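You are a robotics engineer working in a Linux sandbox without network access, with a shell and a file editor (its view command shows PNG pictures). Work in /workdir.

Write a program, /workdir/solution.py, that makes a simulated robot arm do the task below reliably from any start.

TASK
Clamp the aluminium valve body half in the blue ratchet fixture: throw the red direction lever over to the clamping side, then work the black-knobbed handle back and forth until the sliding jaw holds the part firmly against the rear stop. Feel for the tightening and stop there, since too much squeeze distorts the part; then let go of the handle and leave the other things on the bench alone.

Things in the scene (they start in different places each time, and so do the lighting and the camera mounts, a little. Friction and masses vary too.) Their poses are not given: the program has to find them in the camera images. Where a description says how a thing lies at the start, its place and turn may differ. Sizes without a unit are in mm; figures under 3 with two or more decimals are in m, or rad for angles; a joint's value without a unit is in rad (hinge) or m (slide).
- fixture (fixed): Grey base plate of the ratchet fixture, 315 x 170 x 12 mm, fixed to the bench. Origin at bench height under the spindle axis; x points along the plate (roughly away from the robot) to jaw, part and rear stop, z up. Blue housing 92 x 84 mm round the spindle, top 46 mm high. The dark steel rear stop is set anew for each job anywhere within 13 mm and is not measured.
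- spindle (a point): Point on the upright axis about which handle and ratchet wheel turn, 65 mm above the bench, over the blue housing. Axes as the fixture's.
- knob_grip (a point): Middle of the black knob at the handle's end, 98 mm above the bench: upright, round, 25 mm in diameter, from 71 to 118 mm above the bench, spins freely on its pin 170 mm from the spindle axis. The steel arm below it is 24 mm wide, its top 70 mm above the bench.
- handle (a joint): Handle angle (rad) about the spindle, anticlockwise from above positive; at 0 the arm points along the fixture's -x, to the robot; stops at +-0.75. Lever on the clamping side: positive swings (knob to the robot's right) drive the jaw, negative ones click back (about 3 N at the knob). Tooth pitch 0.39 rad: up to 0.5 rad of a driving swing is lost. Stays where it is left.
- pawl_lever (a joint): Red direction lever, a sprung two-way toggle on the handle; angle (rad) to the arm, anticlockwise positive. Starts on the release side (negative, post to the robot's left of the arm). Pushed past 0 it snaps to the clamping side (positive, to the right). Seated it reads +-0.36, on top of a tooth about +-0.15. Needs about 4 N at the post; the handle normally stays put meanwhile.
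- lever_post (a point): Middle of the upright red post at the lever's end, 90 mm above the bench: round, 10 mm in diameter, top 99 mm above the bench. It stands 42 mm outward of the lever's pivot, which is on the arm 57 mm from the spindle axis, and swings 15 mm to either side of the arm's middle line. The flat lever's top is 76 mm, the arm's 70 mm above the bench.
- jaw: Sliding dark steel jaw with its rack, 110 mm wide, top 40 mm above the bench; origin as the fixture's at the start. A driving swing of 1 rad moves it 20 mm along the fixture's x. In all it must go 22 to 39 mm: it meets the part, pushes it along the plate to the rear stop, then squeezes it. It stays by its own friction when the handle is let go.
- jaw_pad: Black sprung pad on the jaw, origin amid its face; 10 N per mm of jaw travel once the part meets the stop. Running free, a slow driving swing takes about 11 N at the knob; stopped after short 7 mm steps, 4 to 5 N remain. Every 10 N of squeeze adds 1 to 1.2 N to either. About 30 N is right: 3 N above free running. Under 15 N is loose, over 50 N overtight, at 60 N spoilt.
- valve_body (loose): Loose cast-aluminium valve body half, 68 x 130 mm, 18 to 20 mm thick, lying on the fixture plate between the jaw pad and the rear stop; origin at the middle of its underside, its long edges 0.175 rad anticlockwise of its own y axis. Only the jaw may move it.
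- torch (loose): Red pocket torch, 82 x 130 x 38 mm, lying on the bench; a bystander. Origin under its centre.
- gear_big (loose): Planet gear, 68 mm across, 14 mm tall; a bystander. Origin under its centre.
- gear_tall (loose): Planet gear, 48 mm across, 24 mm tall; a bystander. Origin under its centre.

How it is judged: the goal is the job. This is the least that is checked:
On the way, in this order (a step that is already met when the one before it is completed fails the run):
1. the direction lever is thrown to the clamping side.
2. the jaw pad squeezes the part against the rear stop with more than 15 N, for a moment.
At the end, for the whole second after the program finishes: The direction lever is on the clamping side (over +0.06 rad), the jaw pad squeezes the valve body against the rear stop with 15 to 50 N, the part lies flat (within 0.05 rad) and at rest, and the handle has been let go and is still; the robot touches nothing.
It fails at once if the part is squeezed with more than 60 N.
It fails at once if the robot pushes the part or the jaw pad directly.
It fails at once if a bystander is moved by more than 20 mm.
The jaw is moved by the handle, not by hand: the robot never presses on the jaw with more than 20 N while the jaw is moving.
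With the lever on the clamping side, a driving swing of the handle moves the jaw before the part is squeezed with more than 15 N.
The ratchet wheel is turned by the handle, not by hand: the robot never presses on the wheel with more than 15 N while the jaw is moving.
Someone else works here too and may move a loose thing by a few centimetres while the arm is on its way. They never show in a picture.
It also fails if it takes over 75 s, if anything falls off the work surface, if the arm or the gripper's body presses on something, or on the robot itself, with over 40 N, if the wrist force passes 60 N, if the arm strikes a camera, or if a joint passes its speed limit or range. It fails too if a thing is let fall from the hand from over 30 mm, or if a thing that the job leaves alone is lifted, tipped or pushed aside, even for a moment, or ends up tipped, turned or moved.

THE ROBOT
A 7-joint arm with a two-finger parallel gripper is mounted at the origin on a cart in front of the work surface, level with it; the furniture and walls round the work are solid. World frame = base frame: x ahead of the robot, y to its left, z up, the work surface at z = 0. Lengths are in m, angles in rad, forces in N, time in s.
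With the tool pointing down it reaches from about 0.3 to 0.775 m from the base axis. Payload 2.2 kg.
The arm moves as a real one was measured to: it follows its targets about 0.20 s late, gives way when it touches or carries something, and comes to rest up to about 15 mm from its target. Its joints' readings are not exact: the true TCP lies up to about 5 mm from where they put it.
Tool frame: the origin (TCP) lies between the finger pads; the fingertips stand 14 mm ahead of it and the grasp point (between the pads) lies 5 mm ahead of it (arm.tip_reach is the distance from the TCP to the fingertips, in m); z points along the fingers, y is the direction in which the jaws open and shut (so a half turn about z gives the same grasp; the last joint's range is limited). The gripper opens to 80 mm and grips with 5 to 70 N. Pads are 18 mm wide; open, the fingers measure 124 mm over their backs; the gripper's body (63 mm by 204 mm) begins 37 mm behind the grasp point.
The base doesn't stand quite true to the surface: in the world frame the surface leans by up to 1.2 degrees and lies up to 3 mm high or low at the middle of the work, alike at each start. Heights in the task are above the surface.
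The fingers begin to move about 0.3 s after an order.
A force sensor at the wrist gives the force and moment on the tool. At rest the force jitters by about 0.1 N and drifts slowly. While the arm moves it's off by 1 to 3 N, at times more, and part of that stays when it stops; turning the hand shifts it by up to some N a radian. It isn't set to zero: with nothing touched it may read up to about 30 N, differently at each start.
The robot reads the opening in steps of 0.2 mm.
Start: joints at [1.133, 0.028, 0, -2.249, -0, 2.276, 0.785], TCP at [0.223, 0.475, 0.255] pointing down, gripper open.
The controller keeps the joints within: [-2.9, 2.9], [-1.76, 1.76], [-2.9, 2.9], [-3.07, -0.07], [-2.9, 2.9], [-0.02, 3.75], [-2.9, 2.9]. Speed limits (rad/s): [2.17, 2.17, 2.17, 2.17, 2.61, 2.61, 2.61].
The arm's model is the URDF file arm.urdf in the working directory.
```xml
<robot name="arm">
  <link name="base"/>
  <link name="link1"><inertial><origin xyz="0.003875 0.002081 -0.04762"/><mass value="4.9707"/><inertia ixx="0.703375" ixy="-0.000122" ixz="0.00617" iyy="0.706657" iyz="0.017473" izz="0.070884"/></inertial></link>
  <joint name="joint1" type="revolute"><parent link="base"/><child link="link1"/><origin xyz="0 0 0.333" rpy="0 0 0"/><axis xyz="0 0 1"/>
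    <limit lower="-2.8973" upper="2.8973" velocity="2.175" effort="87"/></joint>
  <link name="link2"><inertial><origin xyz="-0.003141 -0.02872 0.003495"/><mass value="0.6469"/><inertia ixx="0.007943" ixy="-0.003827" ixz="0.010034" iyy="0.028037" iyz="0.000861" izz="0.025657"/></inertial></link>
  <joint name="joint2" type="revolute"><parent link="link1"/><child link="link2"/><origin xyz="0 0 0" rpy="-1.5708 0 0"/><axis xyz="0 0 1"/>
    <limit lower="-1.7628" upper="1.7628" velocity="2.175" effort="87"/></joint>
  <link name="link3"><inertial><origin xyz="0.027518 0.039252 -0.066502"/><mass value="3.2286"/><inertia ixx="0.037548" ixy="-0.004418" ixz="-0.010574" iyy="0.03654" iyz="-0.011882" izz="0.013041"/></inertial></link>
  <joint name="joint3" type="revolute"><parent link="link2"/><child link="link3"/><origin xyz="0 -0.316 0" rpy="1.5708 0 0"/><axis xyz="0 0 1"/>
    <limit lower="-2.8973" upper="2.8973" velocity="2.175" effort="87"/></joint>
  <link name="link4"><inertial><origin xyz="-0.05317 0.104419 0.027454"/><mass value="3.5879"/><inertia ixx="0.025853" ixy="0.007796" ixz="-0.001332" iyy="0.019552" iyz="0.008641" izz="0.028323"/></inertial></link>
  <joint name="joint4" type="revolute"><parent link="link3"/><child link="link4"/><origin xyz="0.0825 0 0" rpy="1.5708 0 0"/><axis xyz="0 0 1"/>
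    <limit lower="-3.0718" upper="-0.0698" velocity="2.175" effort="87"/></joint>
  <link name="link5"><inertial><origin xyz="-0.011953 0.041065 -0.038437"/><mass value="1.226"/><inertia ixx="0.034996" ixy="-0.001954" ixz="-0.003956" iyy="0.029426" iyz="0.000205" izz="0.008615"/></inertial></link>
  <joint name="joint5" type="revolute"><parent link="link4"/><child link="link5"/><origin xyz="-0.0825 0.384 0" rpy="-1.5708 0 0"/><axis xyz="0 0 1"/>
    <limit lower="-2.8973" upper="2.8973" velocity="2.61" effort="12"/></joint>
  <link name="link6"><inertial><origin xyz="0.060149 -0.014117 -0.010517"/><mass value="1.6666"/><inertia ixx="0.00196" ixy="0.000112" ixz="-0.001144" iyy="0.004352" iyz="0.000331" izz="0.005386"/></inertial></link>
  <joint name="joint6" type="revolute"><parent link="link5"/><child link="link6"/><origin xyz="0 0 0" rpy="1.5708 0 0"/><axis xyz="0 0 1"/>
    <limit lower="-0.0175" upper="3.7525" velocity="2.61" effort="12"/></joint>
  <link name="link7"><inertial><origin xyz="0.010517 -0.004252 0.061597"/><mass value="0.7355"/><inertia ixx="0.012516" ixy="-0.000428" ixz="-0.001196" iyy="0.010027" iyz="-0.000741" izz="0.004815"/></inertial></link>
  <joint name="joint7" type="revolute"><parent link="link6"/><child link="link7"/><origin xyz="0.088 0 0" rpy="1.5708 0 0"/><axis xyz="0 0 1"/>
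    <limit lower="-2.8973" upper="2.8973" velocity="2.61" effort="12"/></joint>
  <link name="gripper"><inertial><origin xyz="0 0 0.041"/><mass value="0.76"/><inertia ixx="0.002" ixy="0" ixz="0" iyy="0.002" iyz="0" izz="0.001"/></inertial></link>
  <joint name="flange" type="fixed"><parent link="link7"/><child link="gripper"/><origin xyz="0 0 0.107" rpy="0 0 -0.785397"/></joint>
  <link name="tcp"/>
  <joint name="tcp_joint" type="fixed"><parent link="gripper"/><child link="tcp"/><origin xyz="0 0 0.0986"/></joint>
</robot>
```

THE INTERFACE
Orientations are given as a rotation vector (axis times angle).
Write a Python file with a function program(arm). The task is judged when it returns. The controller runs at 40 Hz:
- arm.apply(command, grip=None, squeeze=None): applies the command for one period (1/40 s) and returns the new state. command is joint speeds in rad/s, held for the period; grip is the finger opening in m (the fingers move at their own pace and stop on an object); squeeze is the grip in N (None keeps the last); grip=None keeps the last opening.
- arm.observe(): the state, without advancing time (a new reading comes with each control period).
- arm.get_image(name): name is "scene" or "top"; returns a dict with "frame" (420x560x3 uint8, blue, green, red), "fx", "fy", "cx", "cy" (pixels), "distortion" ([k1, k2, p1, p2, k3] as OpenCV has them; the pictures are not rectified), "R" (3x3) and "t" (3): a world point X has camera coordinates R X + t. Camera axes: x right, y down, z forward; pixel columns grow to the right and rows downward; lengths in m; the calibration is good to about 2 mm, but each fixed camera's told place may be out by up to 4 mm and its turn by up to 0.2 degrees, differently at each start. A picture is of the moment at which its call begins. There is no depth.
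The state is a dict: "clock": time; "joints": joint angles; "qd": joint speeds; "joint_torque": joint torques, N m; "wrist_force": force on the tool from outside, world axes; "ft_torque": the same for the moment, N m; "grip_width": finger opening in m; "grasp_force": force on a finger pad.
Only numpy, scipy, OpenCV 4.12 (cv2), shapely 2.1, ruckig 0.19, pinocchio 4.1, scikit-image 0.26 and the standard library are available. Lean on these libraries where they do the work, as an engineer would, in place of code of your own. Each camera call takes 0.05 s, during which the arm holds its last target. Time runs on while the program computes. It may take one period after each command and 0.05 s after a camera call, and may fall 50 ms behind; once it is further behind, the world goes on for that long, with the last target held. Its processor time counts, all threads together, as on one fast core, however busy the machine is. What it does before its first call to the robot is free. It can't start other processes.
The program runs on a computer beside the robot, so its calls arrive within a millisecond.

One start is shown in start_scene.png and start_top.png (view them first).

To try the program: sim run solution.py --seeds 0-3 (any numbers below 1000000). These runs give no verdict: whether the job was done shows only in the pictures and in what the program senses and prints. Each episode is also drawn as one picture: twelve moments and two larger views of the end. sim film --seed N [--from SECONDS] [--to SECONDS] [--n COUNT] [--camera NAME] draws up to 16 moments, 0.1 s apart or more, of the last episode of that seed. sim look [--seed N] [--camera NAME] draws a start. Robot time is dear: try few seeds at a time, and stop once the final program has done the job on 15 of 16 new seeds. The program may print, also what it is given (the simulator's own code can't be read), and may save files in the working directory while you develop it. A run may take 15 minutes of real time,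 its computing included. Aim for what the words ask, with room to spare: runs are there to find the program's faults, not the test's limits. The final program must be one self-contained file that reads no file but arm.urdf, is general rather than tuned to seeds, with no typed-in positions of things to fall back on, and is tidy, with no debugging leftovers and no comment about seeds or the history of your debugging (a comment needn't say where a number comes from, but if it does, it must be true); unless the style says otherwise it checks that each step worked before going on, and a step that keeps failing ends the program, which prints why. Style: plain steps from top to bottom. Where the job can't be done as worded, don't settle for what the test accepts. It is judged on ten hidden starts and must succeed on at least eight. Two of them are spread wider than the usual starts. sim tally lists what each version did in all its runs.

View /workdir/start_scene.png

View /workdir/start_top.png

```bash
cd /workdir; ls -la; sim --help; nproc; python -V
```

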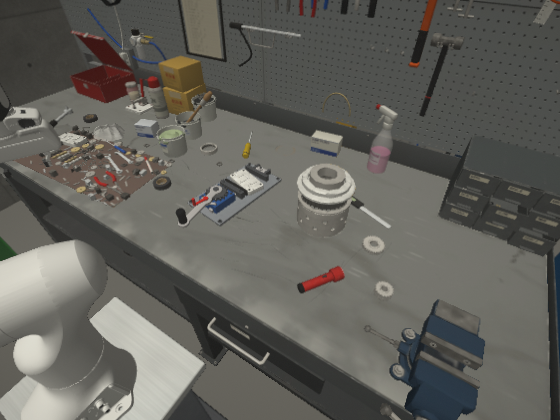

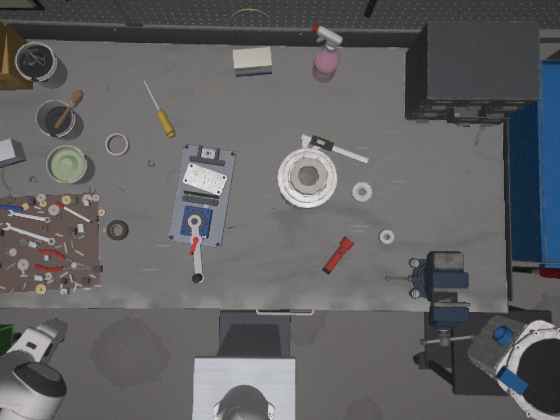

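```text
total 668
drwxr-xr-x  3 agent agent   4096 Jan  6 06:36 .
drwxr-xr-x 23 root  root    4096 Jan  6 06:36 ..
-rw-r--r--  1 agent agent   3571 Jan  1  1970 arm.urdf
drwxr-xr-x  2 agent agent   4096 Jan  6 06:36 pics
-rw-r--r--  1 agent agent 301368 Jan  1  1970 start_scene.png
-rw-r--r--  1 agent agent 362660 Jan  1  1970 start_top.png
usage: sim [-h] {run,look,film,tally} ...

positional arguments:
  {run,look,film,tally}

options:
  -h, --help            show this help message and exit
4
Python 3.13.15
```

```bash
cd /workdir; sim run --help; sim look --help; sim film --help; ls pics; mkdir -p data; cat > cap.py <<'E'
import numpy as np, pickle, time
def program(arm):
    d={n:[arm.get_image(n) for _ in range(2)] for n in ("top","scene")}
    s=arm.observe()
    print(s, arm.tip_reach, [a for a in dir(arm) if a[0]!='_'])
    for n in d: print(n,{k:v for k,v in d[n][0].items() if k!='frame'})
    pickle.dump(d,open('data/cap_%d.pkl'%time.time_ns(),'wb'))
E
sim run cap.py --seeds 0-7; ls data
```

```text
usage: sim run [-h] [--seeds SEEDS] [--film] program

positional arguments:
  program

options:
  -h, --help     show this help message and exit
  --seeds SEEDS
  --film
usage: sim look [-h] [--seed SEED] [--camera CAMERA]

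options:
  -h, --help       show this help message and exit
  --seed SEED
  --camera CAMERA
usage: sim film [-h] [--seed SEED] [--from START] [--to STOP] [--n N]
                [--camera CAMERA]

options:
  -h, --help       show this help message and exit
  --seed SEED
  --from START
  --to STOP
  --n N
  --camera CAMERA
seed 0: ran (1.5 s)
  peaks (forces smoothed over 0.04 s; joint_speed as a share of its limit): {'wrist_N': 0.04, 'joint_speed': 0.0}
  printed:
    {'clock': 0.2, 'joints': array([ 1.13289142e+00,  2.75683080e-02,  8.21806588e-05, -2.24846278e+00,
           -7.79291865e-06,  2.27633591e+00,  7.85393197e-01]), 'qd': array([ 7.18902502e-04, -5.74391519e-04,  9.22608846e-04, -5.31762249e-04,
           -8.19641887e-04,  5.62802173e-04, -8.36382275e-05]), 'joint_torque': array([  0.37302497, -29.06793418,   0.38312218,  20.85951463,
             0.46496776,   2.28125711,   0.05431069]), 'wrist_force': array([  3.61630767,   7.31219148, -12.67595595]), 'ft_torque': array([ 0.17555758, -0.23945712, -0.05936356]), 'grasp_force': 0.0, 'grip_width': 0.080535} 0.0136 ['IKError', 'apply', 'get_image', 'observe', 'tip_reach']
    top {'fx': 432.1959063870018, 'fy': 432.1959063870018, 'cx': 276.6509758837487, 'cy': 213.42335576648966, 'distortion': array([0.04397142, 0.        , 0.        , 0.        , 0.        ]), 'R': array([[ 0.00405865, -0.99995194,  0.0089243 ],
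           [-0.99806069, -0.004605  , -0.06207776],
           [ 0.06211588, -0.00865504, -0.99803142]]), 't': array([-0.07806412,  0.59168824,  1.3603726 ])}
    scene {'fx': 300.676307080871, 'fy': 300.676307080871, 'cx': 278.4019776181012, 'cy': 210.14803151907705, 'distortion': array([-0.01232381,  0.        ,  0.        ,  0.        ,  0.        ]), 'R': array([[ 0.49426015, -0.86923251, -0.011906  ],
           [-0.60883155, -0.33635089, -0.71846519],
           [ 0.6205087 ,  0.36235746, -0.69546101]]), 't': array([-0.36846785,  0.36442824,  0.63231801])}
seed 1: ran (1.5 s)
  peaks (forces smoothed over 0.04 s; joint_speed as a share of its limit): {'wrist_N': 0.04, 'joint_speed': 0.0}
  printed:
    {'clock': 0.2, 'joints': array([ 1.13288034e+00,  2.75896984e-02,  8.08345534e-05, -2.24846094e+00,
           -5.65271821e-07,  2.27633703e+00,  7.85404654e-01]), 'qd': array([-0.00022629,  0.00038577, -0.00020984, -0.00126534, -0.00017583,
            0.0009761 ,  0.00018162]), 'joint_torque': array([  0.35629516, -29.0879898 ,   0.41612386,  20.87246957,
             0.44313141,   2.28173507,   0.04194688]), 'wrist_force': array([ 1.05141593, -7.1605142 , -3.38540179]), 'ft_torque': array([-0.0729837 ,  0.01676332, -0.08966617]), 'grasp_force': 0.0, 'grip_width': 0.080535} 0.0136 ['IKError', 'apply', 'get_image', 'observe', 'tip_reach']
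    top {'fx': 432.1959063870018, 'fy': 432.1959063870018, 'cx': 276.6509758837487, 'cy': 213.42335576648966, 'distortion': array([0.04397142, 0.        , 0.        , 0.        , 0.        ]), 'R': array([[-0.01950015, -0.99970631,  0.01438855],
           [-0.99911108,  0.01894654, -0.03765738],
           [ 0.03737371, -0.01511008, -0.99918712]]), 't': array([-0.08512095,  0.56203682,  1.37105768])}
    scene {'fx': 300.676307080871, 'fy': 300.676307080871, 'cx': 278.4019776181012, 'cy': 210.14803151907705, 'distortion': array([-0.01232381,  0.        ,  0.        ,  0.        ,  0.        ]), 'R': array([[ 0.50670125, -0.8620823 ,  0.0082433 ],
           [-0.58907323, -0.35318606, -0.7268097 ],
           [ 0.62948119,  0.36341948, -0.68678942]]), 't': array([-0.37200379,  0.3814694 ,  0.61370215])}
seed 2: ran (1.5 s)
  peaks (forces smoothed over 0.04 s; joint_speed as a share of its limit): {'wrist_N': 0.04, 'joint_speed': 0.0}
  printed:
    {'clock': 0.2, 'joints': array([ 1.13288864e+00,  2.75850380e-02,  8.72542841e-05, -2.24844324e+00,
            3.63625273e-06,  2.27633435e+00,  7.85401047e-01]), 'qd': array([ 0.00068785, -0.00032084,  0.00031697, -0.00072457, -0.00071592,
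            0.00064492, -0.00043394]), 'joint_torque': array([  0.32979859, -29.05453697,   0.4081889 ,  20.86626513,
             0.48051763,   2.27417575,   0.06141212]), 'wrist_force': array([ -0.39811137,  -2.91714833, -10.93389114]), 'ft_torque': array([ 0.09632329,  0.12385112, -0.0489106 ]), 'grasp_force': 0.0, 'grip_width': 0.080535} 0.0136 ['IKError', 'apply', 'get_image', 'observe', 'tip_reach']
    top {'fx': 432.1959063870018, 'fy': 432.1959063870018, 'cx': 276.6509758837487, 'cy': 213.42335576648966, 'distortion': array([0.04397142, 0.        , 0.        , 0.        , 0.        ]), 'R': array([[-0.02911821, -0.999571  ,  0.0031541 ],
           [-0.99784095,  0.02888169, -0.05898548],
           [ 0.05886908, -0.00486484, -0.99825386]]), 't': array([-0.071491  ,  0.57786035,  1.386965  ])}
    scene {'fx': 300.676307080871, 'fy': 300.676307080871, 'cx': 278.4019776181012, 'cy': 210.14803151907705, 'distortion': array([-0.01232381,  0.        ,  0.        ,  0.        ,  0.        ]), 'R': array([[ 0.50783266, -0.86134575,  0.01376519],
           [-0.59506086, -0.36230082, -0.71738462],
           [ 0.62290333,  0.35612022, -0.69654133]]), 't': array([-0.38278406,  0.35688075,  0.64095486])}
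seed 3: ran (1.5 s)
  peaks (forces smoothed over 0.04 s; joint_speed as a share of its limit): {'wrist_N': 0.04, 'joint_speed': 0.0}
  printed:
    {'clock': 0.2, 'joints': array([ 1.13287908e+00,  2.75834494e-02,  8.11548115e-05, -2.24846522e+00,
           -3.47840606e-06,  2.27634704e+00,  7.85399770e-01]), 'qd': array([-0.00088943,  0.00024511, -0.00048534, -0.00085055, -0.00056382,
           -0.00050647, -0.00018708]), 'joint_torque': array([ 3.55818269e-01, -2.90882919e+01,  3.95127978e-01,  2.08322673e+01,
            4.53175967e-01,  2.25525860e+00, -3.22696828e-03]), 'wrist_force': array([ 3.54866982, -0.2321979 ,  0.37798943]), 'ft_torque': array([ 0.00206623, -0.05279023, -0.01061787]), 'grasp_force': 0.0, 'grip_width': 0.080535} 0.0136 ['IKError', 'apply', 'get_image', 'observe', 'tip_reach']
    top {'fx': 432.1959063870018, 'fy': 432.1959063870018, 'cx': 276.6509758837487, 'cy': 213.42335576648966, 'distortion': array([0.04397142, 0.        , 0.        , 0.        , 0.        ]), 'R': array([[-0.01259497, -0.99991592,  0.0030847 ],
           [-0.99889212,  0.01244207, -0.04538418],
           [ 0.04534198, -0.00365289, -0.99896484]]), 't': array([-0.07993904,  0.57305792,  1.38954017])}
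    scene {'fx': 300.676307080871, 'fy': 300.676307080871, 'cx': 278.4019776181012, 'cy': 210.14803151907705, 'distortion': array([-0.01232381,  0.        ,  0.        ,  0.        ,  0.        ]), 'R': array([[ 0.54522614, -0.83770174,  0.03137288],
           [-0.56632365, -0.39567406, -0.72299347],
           [ 0.61806632,  0.37642774, -0.69014215]]), 't': array([-0.38092318,  0.35878432,  0.63830422])}
seed 4: ran (1.5 s)
  peaks (forces smoothed over 0.04 s; joint_speed as a share of its limit): {'wrist_N': 0.04, 'joint_speed': 0.0}
  printed:
    {'clock': 0.2, 'joints': array([ 1.13288032e+00,  2.75769381e-02,  9.30214789e-05, -2.24844769e+00,
           -3.29743392e-06,  2.27634580e+00,  7.85397225e-01]), 'qd': array([ 0.001048  ,  0.00027646, -0.00019411, -0.0009615 , -0.00028057,
           -0.00122002,  0.00074509]), 'joint_torque': array([  0.34804812, -29.05069671,   0.38143912,  20.87610666,
             0.45467245,   2.31455017,   0.02927412]), 'wrist_force': array([-8.49434159, -0.75866035, -2.83848976]), 'ft_torque': array([ 0.00260404,  0.25753395, -0.1087714 ]), 'grasp_force': 0.0, 'grip_width': 0.080535} 0.0136 ['IKError', 'apply', 'get_image', 'observe', 'tip_reach']
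    top {'fx': 432.1959063870018, 'fy': 432.1959063870018, 'cx': 276.6509758837487, 'cy': 213.42335576648966, 'distortion': array([0.04397142, 0.        , 0.        , 0.        , 0.        ]), 'R': array([[-0.03121741, -0.99942993,  0.01285633],
           [-0.99736845,  0.0303058 , -0.06586145],
           [ 0.06543428, -0.01487853, -0.99774595]]), 't': array([-0.07745729,  0.60261512,  1.35211529])}
    scene {'fx': 300.676307080871, 'fy': 300.676307080871, 'cx': 278.4019776181012, 'cy': 210.14803151907705, 'distortion': array([-0.01232381,  0.        ,  0.        ,  0.        ,  0.        ]), 'R': array([[ 0.4953658 , -0.86854095,  0.0157907 ],
           [-0.61198395, -0.361826  , -0.70324789],
           [ 0.61651307,  0.3387013 , -0.71076934]]), 't': array([-0.37450712,  0.37438191,  0.63614332])}
seed 5: ran (1.5 s)
  peaks (forces smoothed over 0.04 s; joint_speed as a share of its limit): {'wrist_N': 0.04, 'joint_speed': 0.0}
  printed:
    {'clock': 0.2, 'joints': array([ 1.13289865e+00,  2.75789994e-02,  7.67902364e-05, -2.24845401e+00,
           -1.30860514e-05,  2.27634845e+00,  7.85412101e-01]), 'qd': array([-4.47297033e-04,  2.06213187e-04, -5.16276328e-05, -2.49688406e-05,
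           -6.22736101e-04,  6.78457601e-04, -3.52435799e-04]), 'joint_torque': array([  0.40429413, -29.05233515,   0.32977164,  20.87802777,
             0.44388843,   2.26972244,   0.03423715]), 'wrist_force': array([ 1.6539024 , -8.87866405, -1.52329617]), 'ft_torque': array([-0.52574644, -0.18608877,  0.3712509 ]), 'grasp_force': 0.0, 'grip_width': 0.080535} 0.0136 ['IKError', 'apply', 'get_image', 'observe', 'tip_reach']
    top {'fx': 432.1959063870018, 'fy': 432.1959063870018, 'cx': 276.6509758837487, 'cy': 213.42335576648966, 'distortion': array([0.04397142, 0.        , 0.        , 0.        , 0.        ]), 'R': array([[-0.01902772, -0.99977213,  0.0096763 ],
           [-0.99725901,  0.018286  , -0.07169446],
           [ 0.07150118, -0.01101396, -0.9973797 ]]), 't': array([-0.07995071,  0.58446423,  1.3812254 ])}
    scene {'fx': 300.676307080871, 'fy': 300.676307080871, 'cx': 278.4019776181012, 'cy': 210.14803151907705, 'distortion': array([-0.01232381,  0.        ,  0.        ,  0.        ,  0.        ]), 'R': array([[ 0.48572138, -0.87411234,  0.00153576],
           [-0.58470231, -0.3262088 , -0.74277253],
           [ 0.64976761,  0.35988253, -0.66954209]]), 't': array([-0.35836332,  0.39886658,  0.60271413])}
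seed 6: ran (1.5 s)
  peaks (forces smoothed over 0.04 s; joint_speed as a share of its limit): {'wrist_N': 0.04, 'joint_speed': 0.0}
  printed:
    {'clock': 0.2, 'joints': array([ 1.13288470e+00,  2.75928905e-02,  7.89841843e-05, -2.24846572e+00,
            2.99766648e-06,  2.27633248e+00,  7.85393794e-01]), 'qd': array([-0.000297  ,  0.00121067,  0.00056137, -0.00015469,  0.00088078,
            0.00075705, -0.00021024]), 'joint_torque': array([  0.36768347, -29.06488821,   0.38545844,  20.84826569,
             0.49355907,   2.2573803 ,   0.04504058]), 'wrist_force': array([-3.75121224,  9.71709326,  0.88535972]), 'ft_torque': array([0.25235246, 0.1141123 , 0.03171867]), 'grasp_force': 0.0, 'grip_width': 0.080535} 0.0136 ['IKError', 'apply', 'get_image', 'observe', 'tip_reach']
    top {'fx': 432.1959063870018, 'fy': 432.1959063870018, 'cx': 276.6509758837487, 'cy': 213.42335576648966, 'distortion': array([0.04397142, 0.        , 0.        , 0.        , 0.        ]), 'R': array([[ 0.02405942, -0.99970549,  0.00317559],
           [-0.99810455, -0.02420063, -0.05658305],
           [ 0.05664324, -0.00180822, -0.99839285]]), 't': array([-0.1101571 ,  0.56833255,  1.38601083])}
    scene {'fx': 300.676307080871, 'fy': 300.676307080871, 'cx': 278.4019776181012, 'cy': 210.14803151907705, 'distortion': array([-0.01232381,  0.        ,  0.        ,  0.        ,  0.        ]), 'R': array([[ 0.49013335, -0.87163775, -0.00411484],
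           [-0.60843252, -0.33874156, -0.71767961],
           [ 0.62416277,  0.35426232, -0.69636129]]), 't': array([-0.35947129,  0.40114419,  0.62767447])}
seed 7: ran (1.5 s)
  peaks (forces smoothed over 0.04 s; joint_speed as a share of its limit): {'wrist_N': 0.04, 'joint_speed': 0.0}
  printed:
    {'clock': 0.2, 'joints': array([ 1.13288558e+00,  2.75813041e-02,  9.44162694e-05, -2.24846531e+00,
           -8.45561292e-06,  2.27634420e+00,  7.85405877e-01]), 'qd': array([ 5.19279660e-05,  1.39068621e-03,  2.99841447e-04, -9.81666753e-04,
           -2.60727382e-04,  1.08631854e-03,  2.48634680e-04]), 'joint_torque': array([  0.35064762, -29.09784339,   0.35429047,  20.90691039,
             0.46816   ,   2.26496601,   0.05244867]), 'wrist_force': array([ 2.06052062, -7.25026806,  0.86618356]), 'ft_torque': array([-0.15832812, -0.06080763,  0.00897415]), 'grasp_force': 0.0, 'grip_width': 0.080535} 0.0136 ['IKError', 'apply', 'get_image', 'observe', 'tip_reach']
    top {'fx': 432.1959063870018, 'fy': 432.1959063870018, 'cx': 276.6509758837487, 'cy': 213.42335576648966, 'distortion': array([0.04397142, 0.        , 0.        , 0.        , 0.        ]), 'R': array([[-0.01581997, -0.99922989,  0.0359077 ],
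           [-0.99907271,  0.01435886, -0.04058997],
           [ 0.04004312, -0.03651653, -0.99853047]]), 't': array([-0.10547921,  0.56666744,  1.36255758])}
    scene {'fx': 300.676307080871, 'fy': 300.676307080871, 'cx': 278.4019776181012, 'cy': 210.14803151907705, 'distortion': array([-0.01232381,  0.        ,  0.        ,  0.        ,  0.        ]), 'R': array([[ 4.72989357e-01, -8.81067913e-01,  6.33344195e-04],
           [-5.84609863e-01, -3.14377514e-01, -7.47929199e-01],
           [ 6.59175528e-01,  3.53392291e-01, -6.63778210e-01]]), 't': array([-0.37165676,  0.38777416,  0.61213845])}
8 run
cap_1799217442664737514.pkl
cap_1799217442726974229.pkl
cap_1799217442738593657.pkl
cap_1799217442749076384.pkl
cap_1799217448306844140.pkl
cap_1799217448325619953.pkl
cap_1799217448337100021.pkl
cap_1799217448386570217.pkl
```

```bash
cd /workdir; cat > crop.py <<'E'
import pickle,glob,cv2,numpy as np
T=[];S=[]
for f in sorted(glob.glob('data/cap_*.pkl')):
    d=pickle.load(open(f,'rb'))
    im=d['top'][0]['frame']
    print(np.std(im.astype(float)-d['top'][1]['frame']))
    b=im.astype(int); 
    T.append(cv2.resize(im[110:320,130:330],None,fx=2.4,fy=2.4,interpolation=cv2.INTER_CUBIC))
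    S.append(cv2.resize(d['scene'][0]['frame'][130:270,140:340],None,fx=2.4,fy=2.4,interpolation=cv2.INTER_CUBIC))
g=lambda T:np.vstack([np.hstack(T[:4]),np.hstack(T[4:8])])
cv2.imwrite('t.png',g(T));cv2.imwrite('s.png',g(S))
d=pickle.load(open(sorted(glob.glob('data/cap_*.pkl'))[0],'rb'))
a=cv2.imread('start_top.png');b=cv2.imread('start_scene.png')
cv2.imwrite('z.png',np.hstack([cv2.resize(a[135:295,155:245],None,fx=6,fy=6,interpolation=cv2.INTER_CUBIC),cv2.resize(b[140:236,165:290],None,fx=10,fy=10,interpolation=cv2.INTER_CUBIC)]))
E
python crop.py; ls pics
```

View /workdir/t.png

View /workdir/s.png

View /workdir/z.png

```text
2.5188894839612472
2.5112969861088215
2.5411443690828084
2.4431588839377834
2.6336094161664154
2.5695591681981256
2.5620518703381148
2.599086337433128
```

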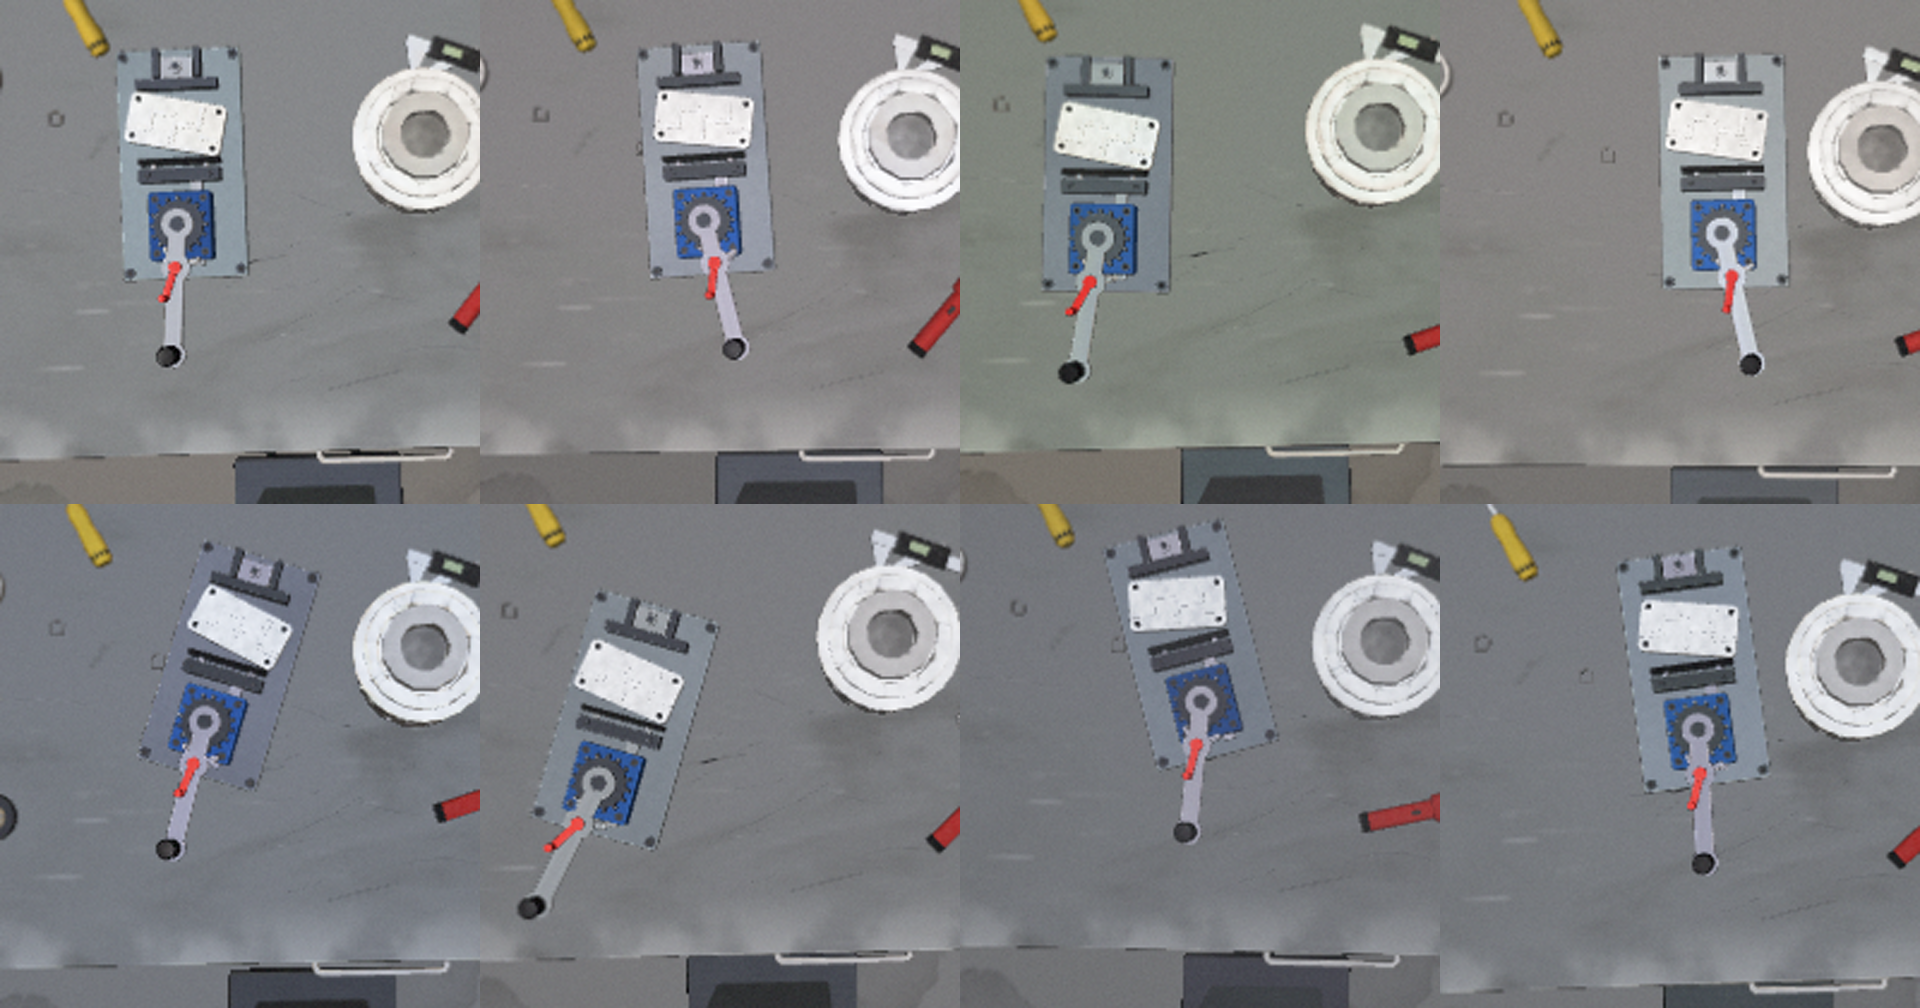

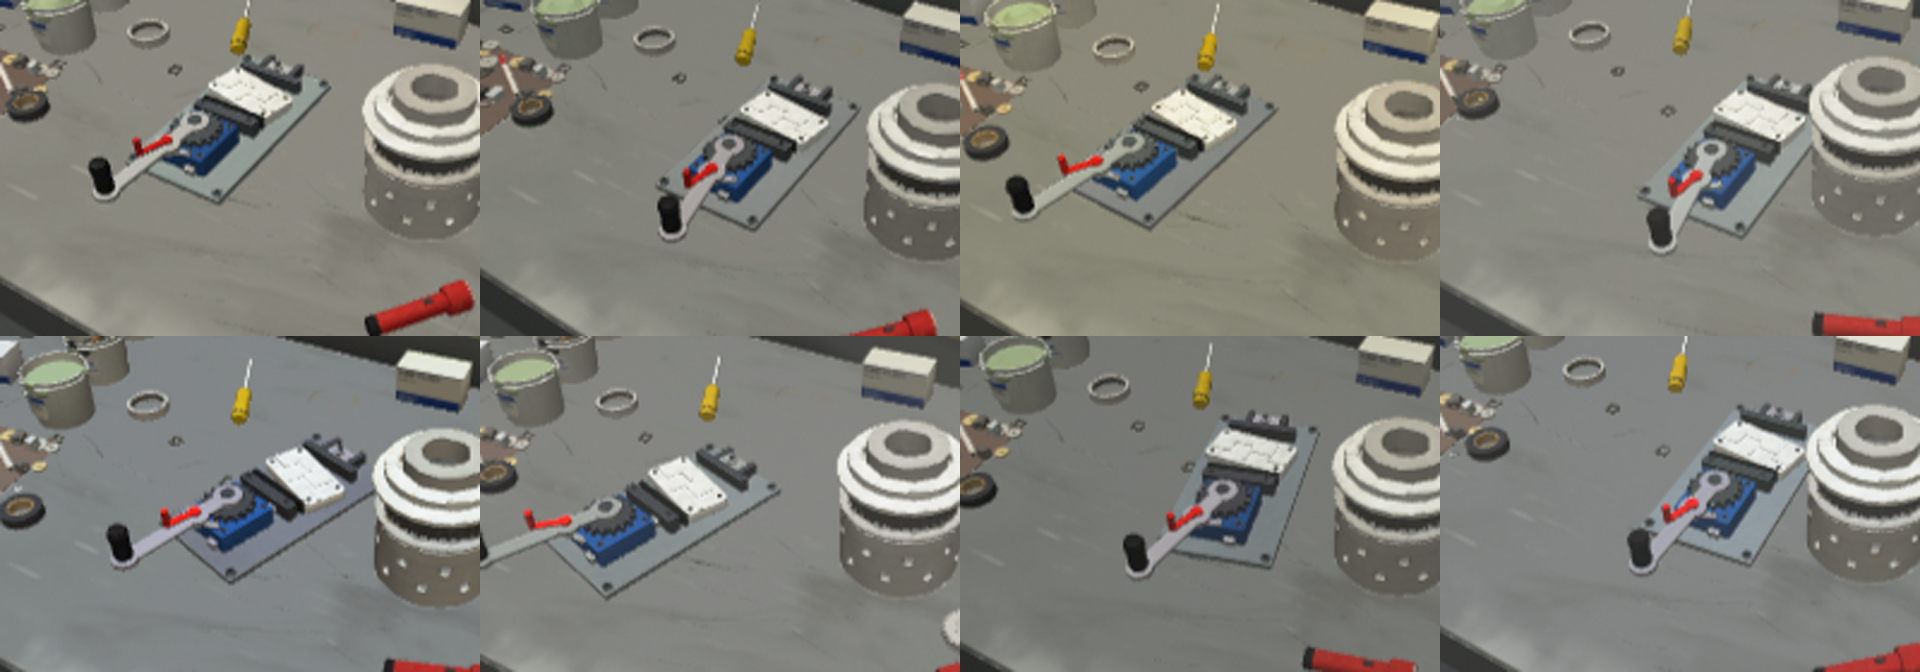

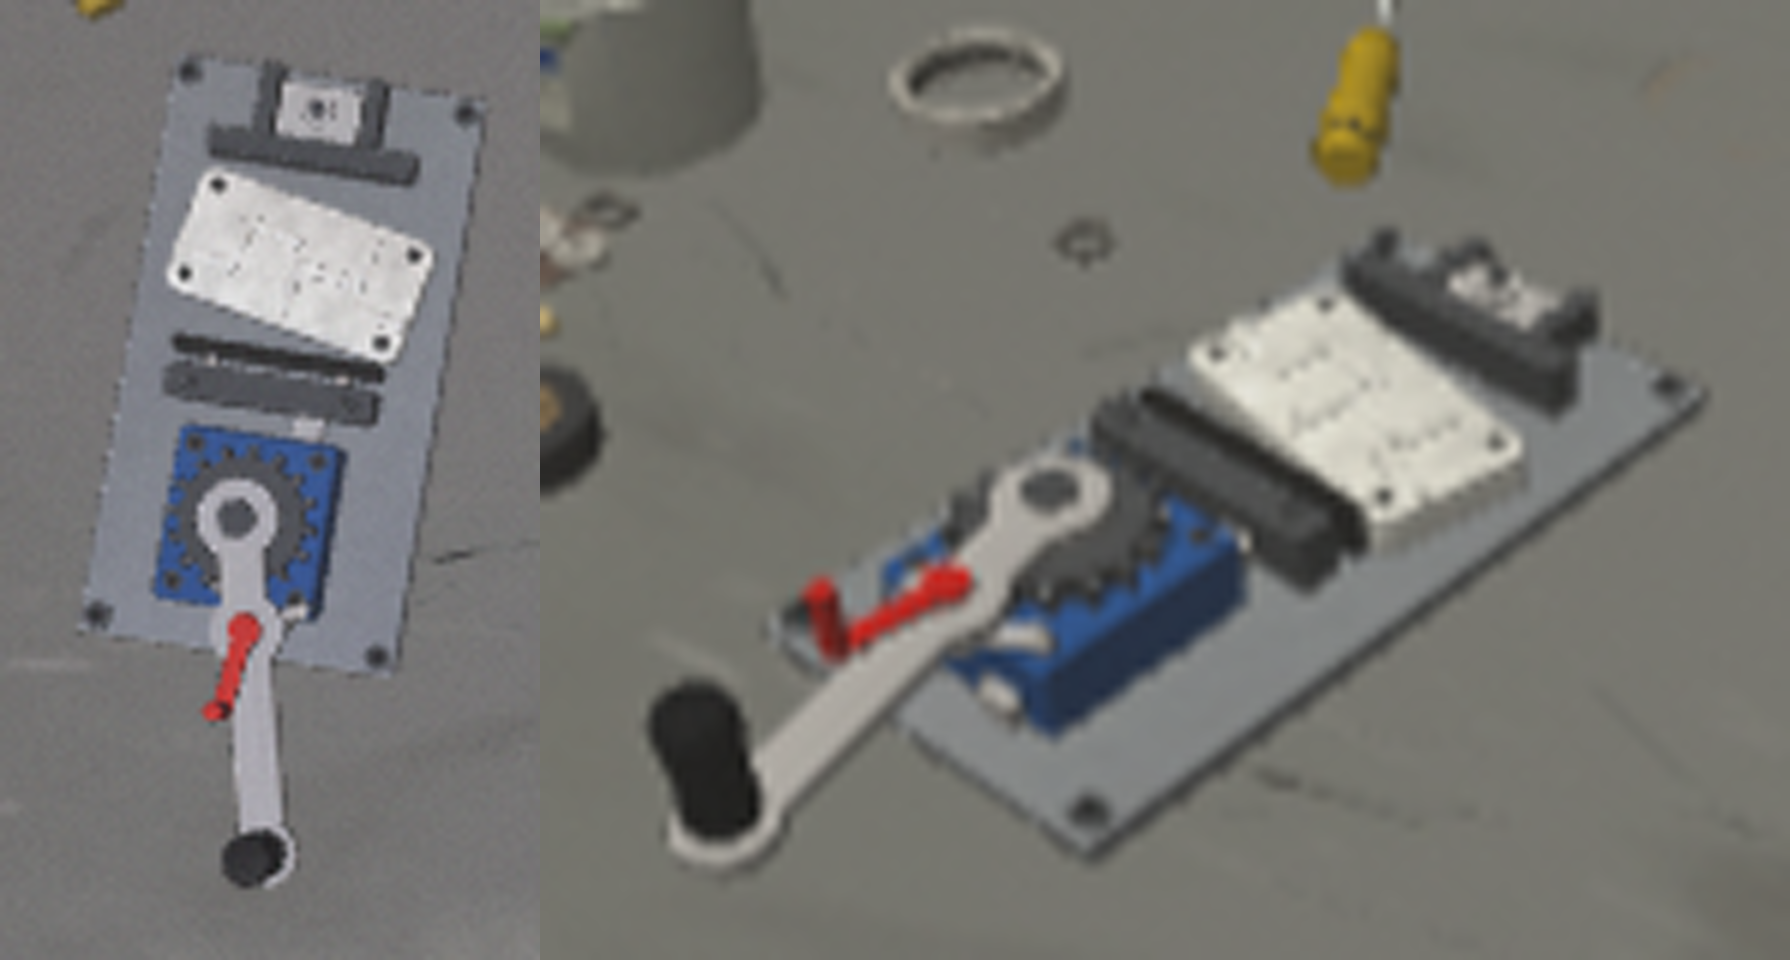

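```bash
cd /workdir; cat > vis.py <<'E'
import cv2, numpy as np
from scipy import ndimage, optimize
def unit(a): return np.array([np.cos(a), np.sin(a)])
class Picture:
    def __init__(s, arm, name, count=2):
        shots=[arm.get_image(name) for _ in range(count)]
        s.set(shots)
    def set(s,shots):
        c=shots[0]
        s.frame=np.mean([x['frame'] for x in shots],axis=0,dtype=np.float32)
        s.R,s.t=np.array(c['R']),np.array(c['t']); s.k=c['distortion']
        s.f=np.array([c['fx'],c['fy']]); s.c=np.array([c['cx'],c['cy']])
    def plan(s,origin,yaw,xs,ys,z):
        xy=origin+xs[:,None,None]*unit(yaw)+ys[None,:,None]*unit(yaw+np.pi/2)
        return s.at(xy,z)
    def at(s,xy,z):
        X=xy@s.R[:,:2].T+s.R[:,2]*z+s.t
        n=X[...,:2]/X[...,2:]
        r2=(n*n).sum(-1,keepdims=True)
        uv=(n*(1+s.k[0]*r2)*s.f+s.c).astype(np.float32)
        return cv2.remap(s.frame,uv,None,cv2.INTER_CUBIC)
def load(shots):
    p=Picture.__new__(Picture);p.set(shots);return p
def grid(a,b,st=0.001): return np.arange(a,b+st/2,st)
def find(p):
    xs,ys=grid(.3,.8,.002),grid(-.3,.5,.002)
    m=p.plan(np.zeros(2),0,xs,ys,.046)
    blue=((m[...,0]-m[...,2])>0.35*m[...,0])&(m[...,0]>50)
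    r=np.hypot(*np.meshgrid(grid(-.08,.08,.002),grid(-.08,.08,.002)))
    k=np.where((r>.032)&(r<.056),1.,np.where((r<.028)|(r>.068),-1.,0)).astype(np.float32)
    sc=cv2.filter2D(blue.astype(np.float32),-1,k)
    i,j=np.unravel_index(sc.argmax(),sc.shape); c=np.array([xs[i],ys[j]])
    g=grid(-.045,.045,.0005)
    m=p.plan(c,0,g,g,.070)[...,2].copy()
    h=grid(-.028,.028,.0005); r=np.hypot(*np.meshgrid(h,h))
    t=((r>.009)&(r<.019)).astype(np.float32)
    s2=cv2.matchTemplate(m,cv2.GaussianBlur(t,(0,0),3),cv2.TM_CCOEFF_NORMED)
    i,j=np.unravel_index(s2.argmax(),s2.shape); c2=c+g[[i,j]]-h[0]
    yaws=grid(-.9,.9,.01)
    v=[np.sum(np.diff(p.plan(c2,y,grid(.05,.1),grid(-.05,.05,.004),.04)[...,1].mean(1))**2) for y in yaws]
    yaw=yaws[np.argmax(v)]
    return c2,yaw,sc.max(),s2.max(),c
if __name__=='__main__':
    import glob,pickle
    T=[];S=[]
    for f in sorted(glob.glob('data/cap_*.pkl')):
        d=pickle.load(open(f,'rb')); p=load(d['top']); q=load(d['scene'])
        c,yaw,a,b,c0=find(p); print(c.round(4),round(yaw,3),a,b,(c-c0).round(4))
        T.append(p.plan(c,yaw,grid(-.2,.28)[::-1]*1,grid(-.11,.11)[::-1],.04)); 
        S.append(q.plan(c,yaw,grid(-.2,.28)[::-1]*1,grid(-.11,.11)[::-1],.04)); 
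        print(p.plan(c,yaw,grid(.04,.25,.002),grid(-.01,.01),.04)[...,1].mean(1).astype(int))
    cv2.imwrite('t.png',np.vstack([np.hstack(T),np.hstack(S)]))
E
python vis.py; python -c "import matplotlib; print(matplotlib.__version__)"
```

View /workdir/t.png

```text
[0.6125 0.1405] 0.02 803.0 0.79482913 [ 0.0005 -0.0015]
[ 83  77  83 103 134 154 162 150 121  73  50  72  85  83  82  81  80  78
  91 128 112  56  33  27  24  64 121 148 153 151 155 170 211 239 237 237
 235 234 235 235 234 233 232 235 232 225 229 236 239 240 239 240 239 235
 232 233 235 236 236 236 236 236 237 236 232 216 187 166 158 144 110  68
  60  78  85  86  85  80  89 116 152 171 167 162 167 155 135 126 131 146
 163 179 185 178 163 154 151 153 143 133 130 131 134 134 134 135]
[0.6095 0.08  ] 0.06 801.0 0.78246015 [-0.0005  0.    ]
[ 97  95  85 115 154 160 161 161 122  78  74  82  86  86  86  86  86  88
  95 108 102  63  36  35  33  65 126 158 153 153 146 132 179 239 243 238
 236 235 236 237 233 230 232 234 234 234 235 234 236 235 232 234 239 236
 232 234 232 227 229 231 231 231 232 232 231 225 191 158 152 127  89  53
  53  80  88  87  85  82  97 144 182 186 179 167 162 152 143 136 139 154
 170 180 169 155 151 152 155 157 145 132 129 129 131 131 131 132]
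[0.578  0.1785] -0.02 840.0 0.76530874 [ 0.     -0.0015]
[ 91  88  89 115 134 134 136 133 128  87  59  83  95  93  92  92  92  91
  95 103  85  57  46  36  39  59  95 125 130 132 141 186 227 231 232 230
 230 231 232 229 227 227 230 233 233 233 234 235 236 236 238 235 227 230
 235 234 233 233 233 234 235 235 236 237 218 184 154 134 130 130 134 131
  95  65  63  75  89  90  89  91 103 131 158 170 168 158 151 145 139 136
 139 147 158 162 156 143 134 132 133 134 133 132 132 132 132 133]
[0.6095 0.016 ] 0.02 756.0 0.7941376 [-0.0005  0.    ]
[103 104  93 112 156 172 170 176 134  83  84  93  97  97  97  96  96  98
 102 116 121  73  34  38  29  58 137 179 170 168 159 150 197 244 240 237
 236 238 237 233 233 234 232 231 231 234 232 229 238 242 234 233 235 233
 232 231 233 233 232 232 232 232 231 231 237 223 194 175 167 166 172 164
 109  60  52  72  96  97  94  95 101 141 193 211 202 188 174 166 160 157
 158 170 189 204 190 162 161 157 148 139 134 133 133 133 133 132]
[0.625  0.1025] -0.3 850.0 0.762052 [ 0.001  -0.0015]
[ 86  90  92 103 118 122 123 125 104  68  61  70  70  70  69  70  69  70
  85 106  93  54  31  25  27  60 104 123 123 119 117 139 187 219 226 226
 226 227 228 228 225 221 223 227 224 218 220 227 229 227 224 228 230 225
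 220 220 224 226 226 226 225 226 226 228 226 210 176 140 123 121 110  74
  47  56  71  74  74  70  70  91 129 155 157 149 143 139 129 122 117 121
 136 151 159 152 133 122 120 123 121 115 118 122 123 123 123 123]
[0.53  0.184] -0.28 854.0 0.72251695 [0. 0.]
[ 84  86  79  87 120 135 133 133 134 122  96  77  70  70  72  72  70  70
  80 105 129 115  71  37  25  40  88 126 132 129 156 204 225 227 225 220
 225 230 225 223 225 226 227 228 224 219 224 231 226 221 227 230 226 227
 229 225 221 225 227 227 227 227 229 226 201 164 142 136 135 136 136 137
 137 140 122  84  69  71  72  73  71  72  93 131 155 158 153 144 136 125
 119 119 130 137 139 152 157 146 141 138 126 120 123 124 124 124]
[0.632 0.051] 0.28 711.0 0.78072363 [ 0.    -0.001]
[ 83  80  80  95 118 128 132 126  90  58  62  74  77  76  76  76  75  75
  86  88  68  50  48  49  51  68 101 125 130 128 122 118 138 179 209 216
 215 213 217 219 219 217 211 208 210 212 209 206 215 222 220 217 218 222
 219 213 215 218 218 217 216 216 217 217 218 216 198 171 147 134 131 122
  97  67  53  62  72  74  74  73  70  87 124 154 159 152 151 149 140 130
 126 129 142 157 161 152 138 126 118 117 117 118 118 118 118 118]
[0.6315 0.025 ] 0.1 810.0 0.77458256 [-0.0005 -0.001 ]
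[ 97  91  95 111 133 142 144 139  96  54  63  77  76  74  74  73  72  77
  95 102  72  37  27  24  27  66 121 144 137 126 140 163 192 221 222 219
 222 226 227 226 225 225 225 226 224 221 224 228 228 228 227 229 229 228
 222 221 221 219 221 224 224 224 226 224 223 206 169 144 139 139 140 142
 138 111  68  46  59  75  78  76  73  73  89 124 148 150 145 143 137 129
 120 115 118 133 149 153 152 142 127 120 120 120 121 122 122 122]
[ WARN:0@1.046] global loadsave.cpp:1063 imwrite_ Unsupported depth image for selected encoder is fallbacked to CV_8U.
Traceback (most recent call last):
  File "<string>", line 1, in <module>
    import matplotlib; print(matplotlib.__version__)
    ^^^^^^^^^^^^^^^^^
ModuleNotFoundError: No module named 'matplotlib'
```

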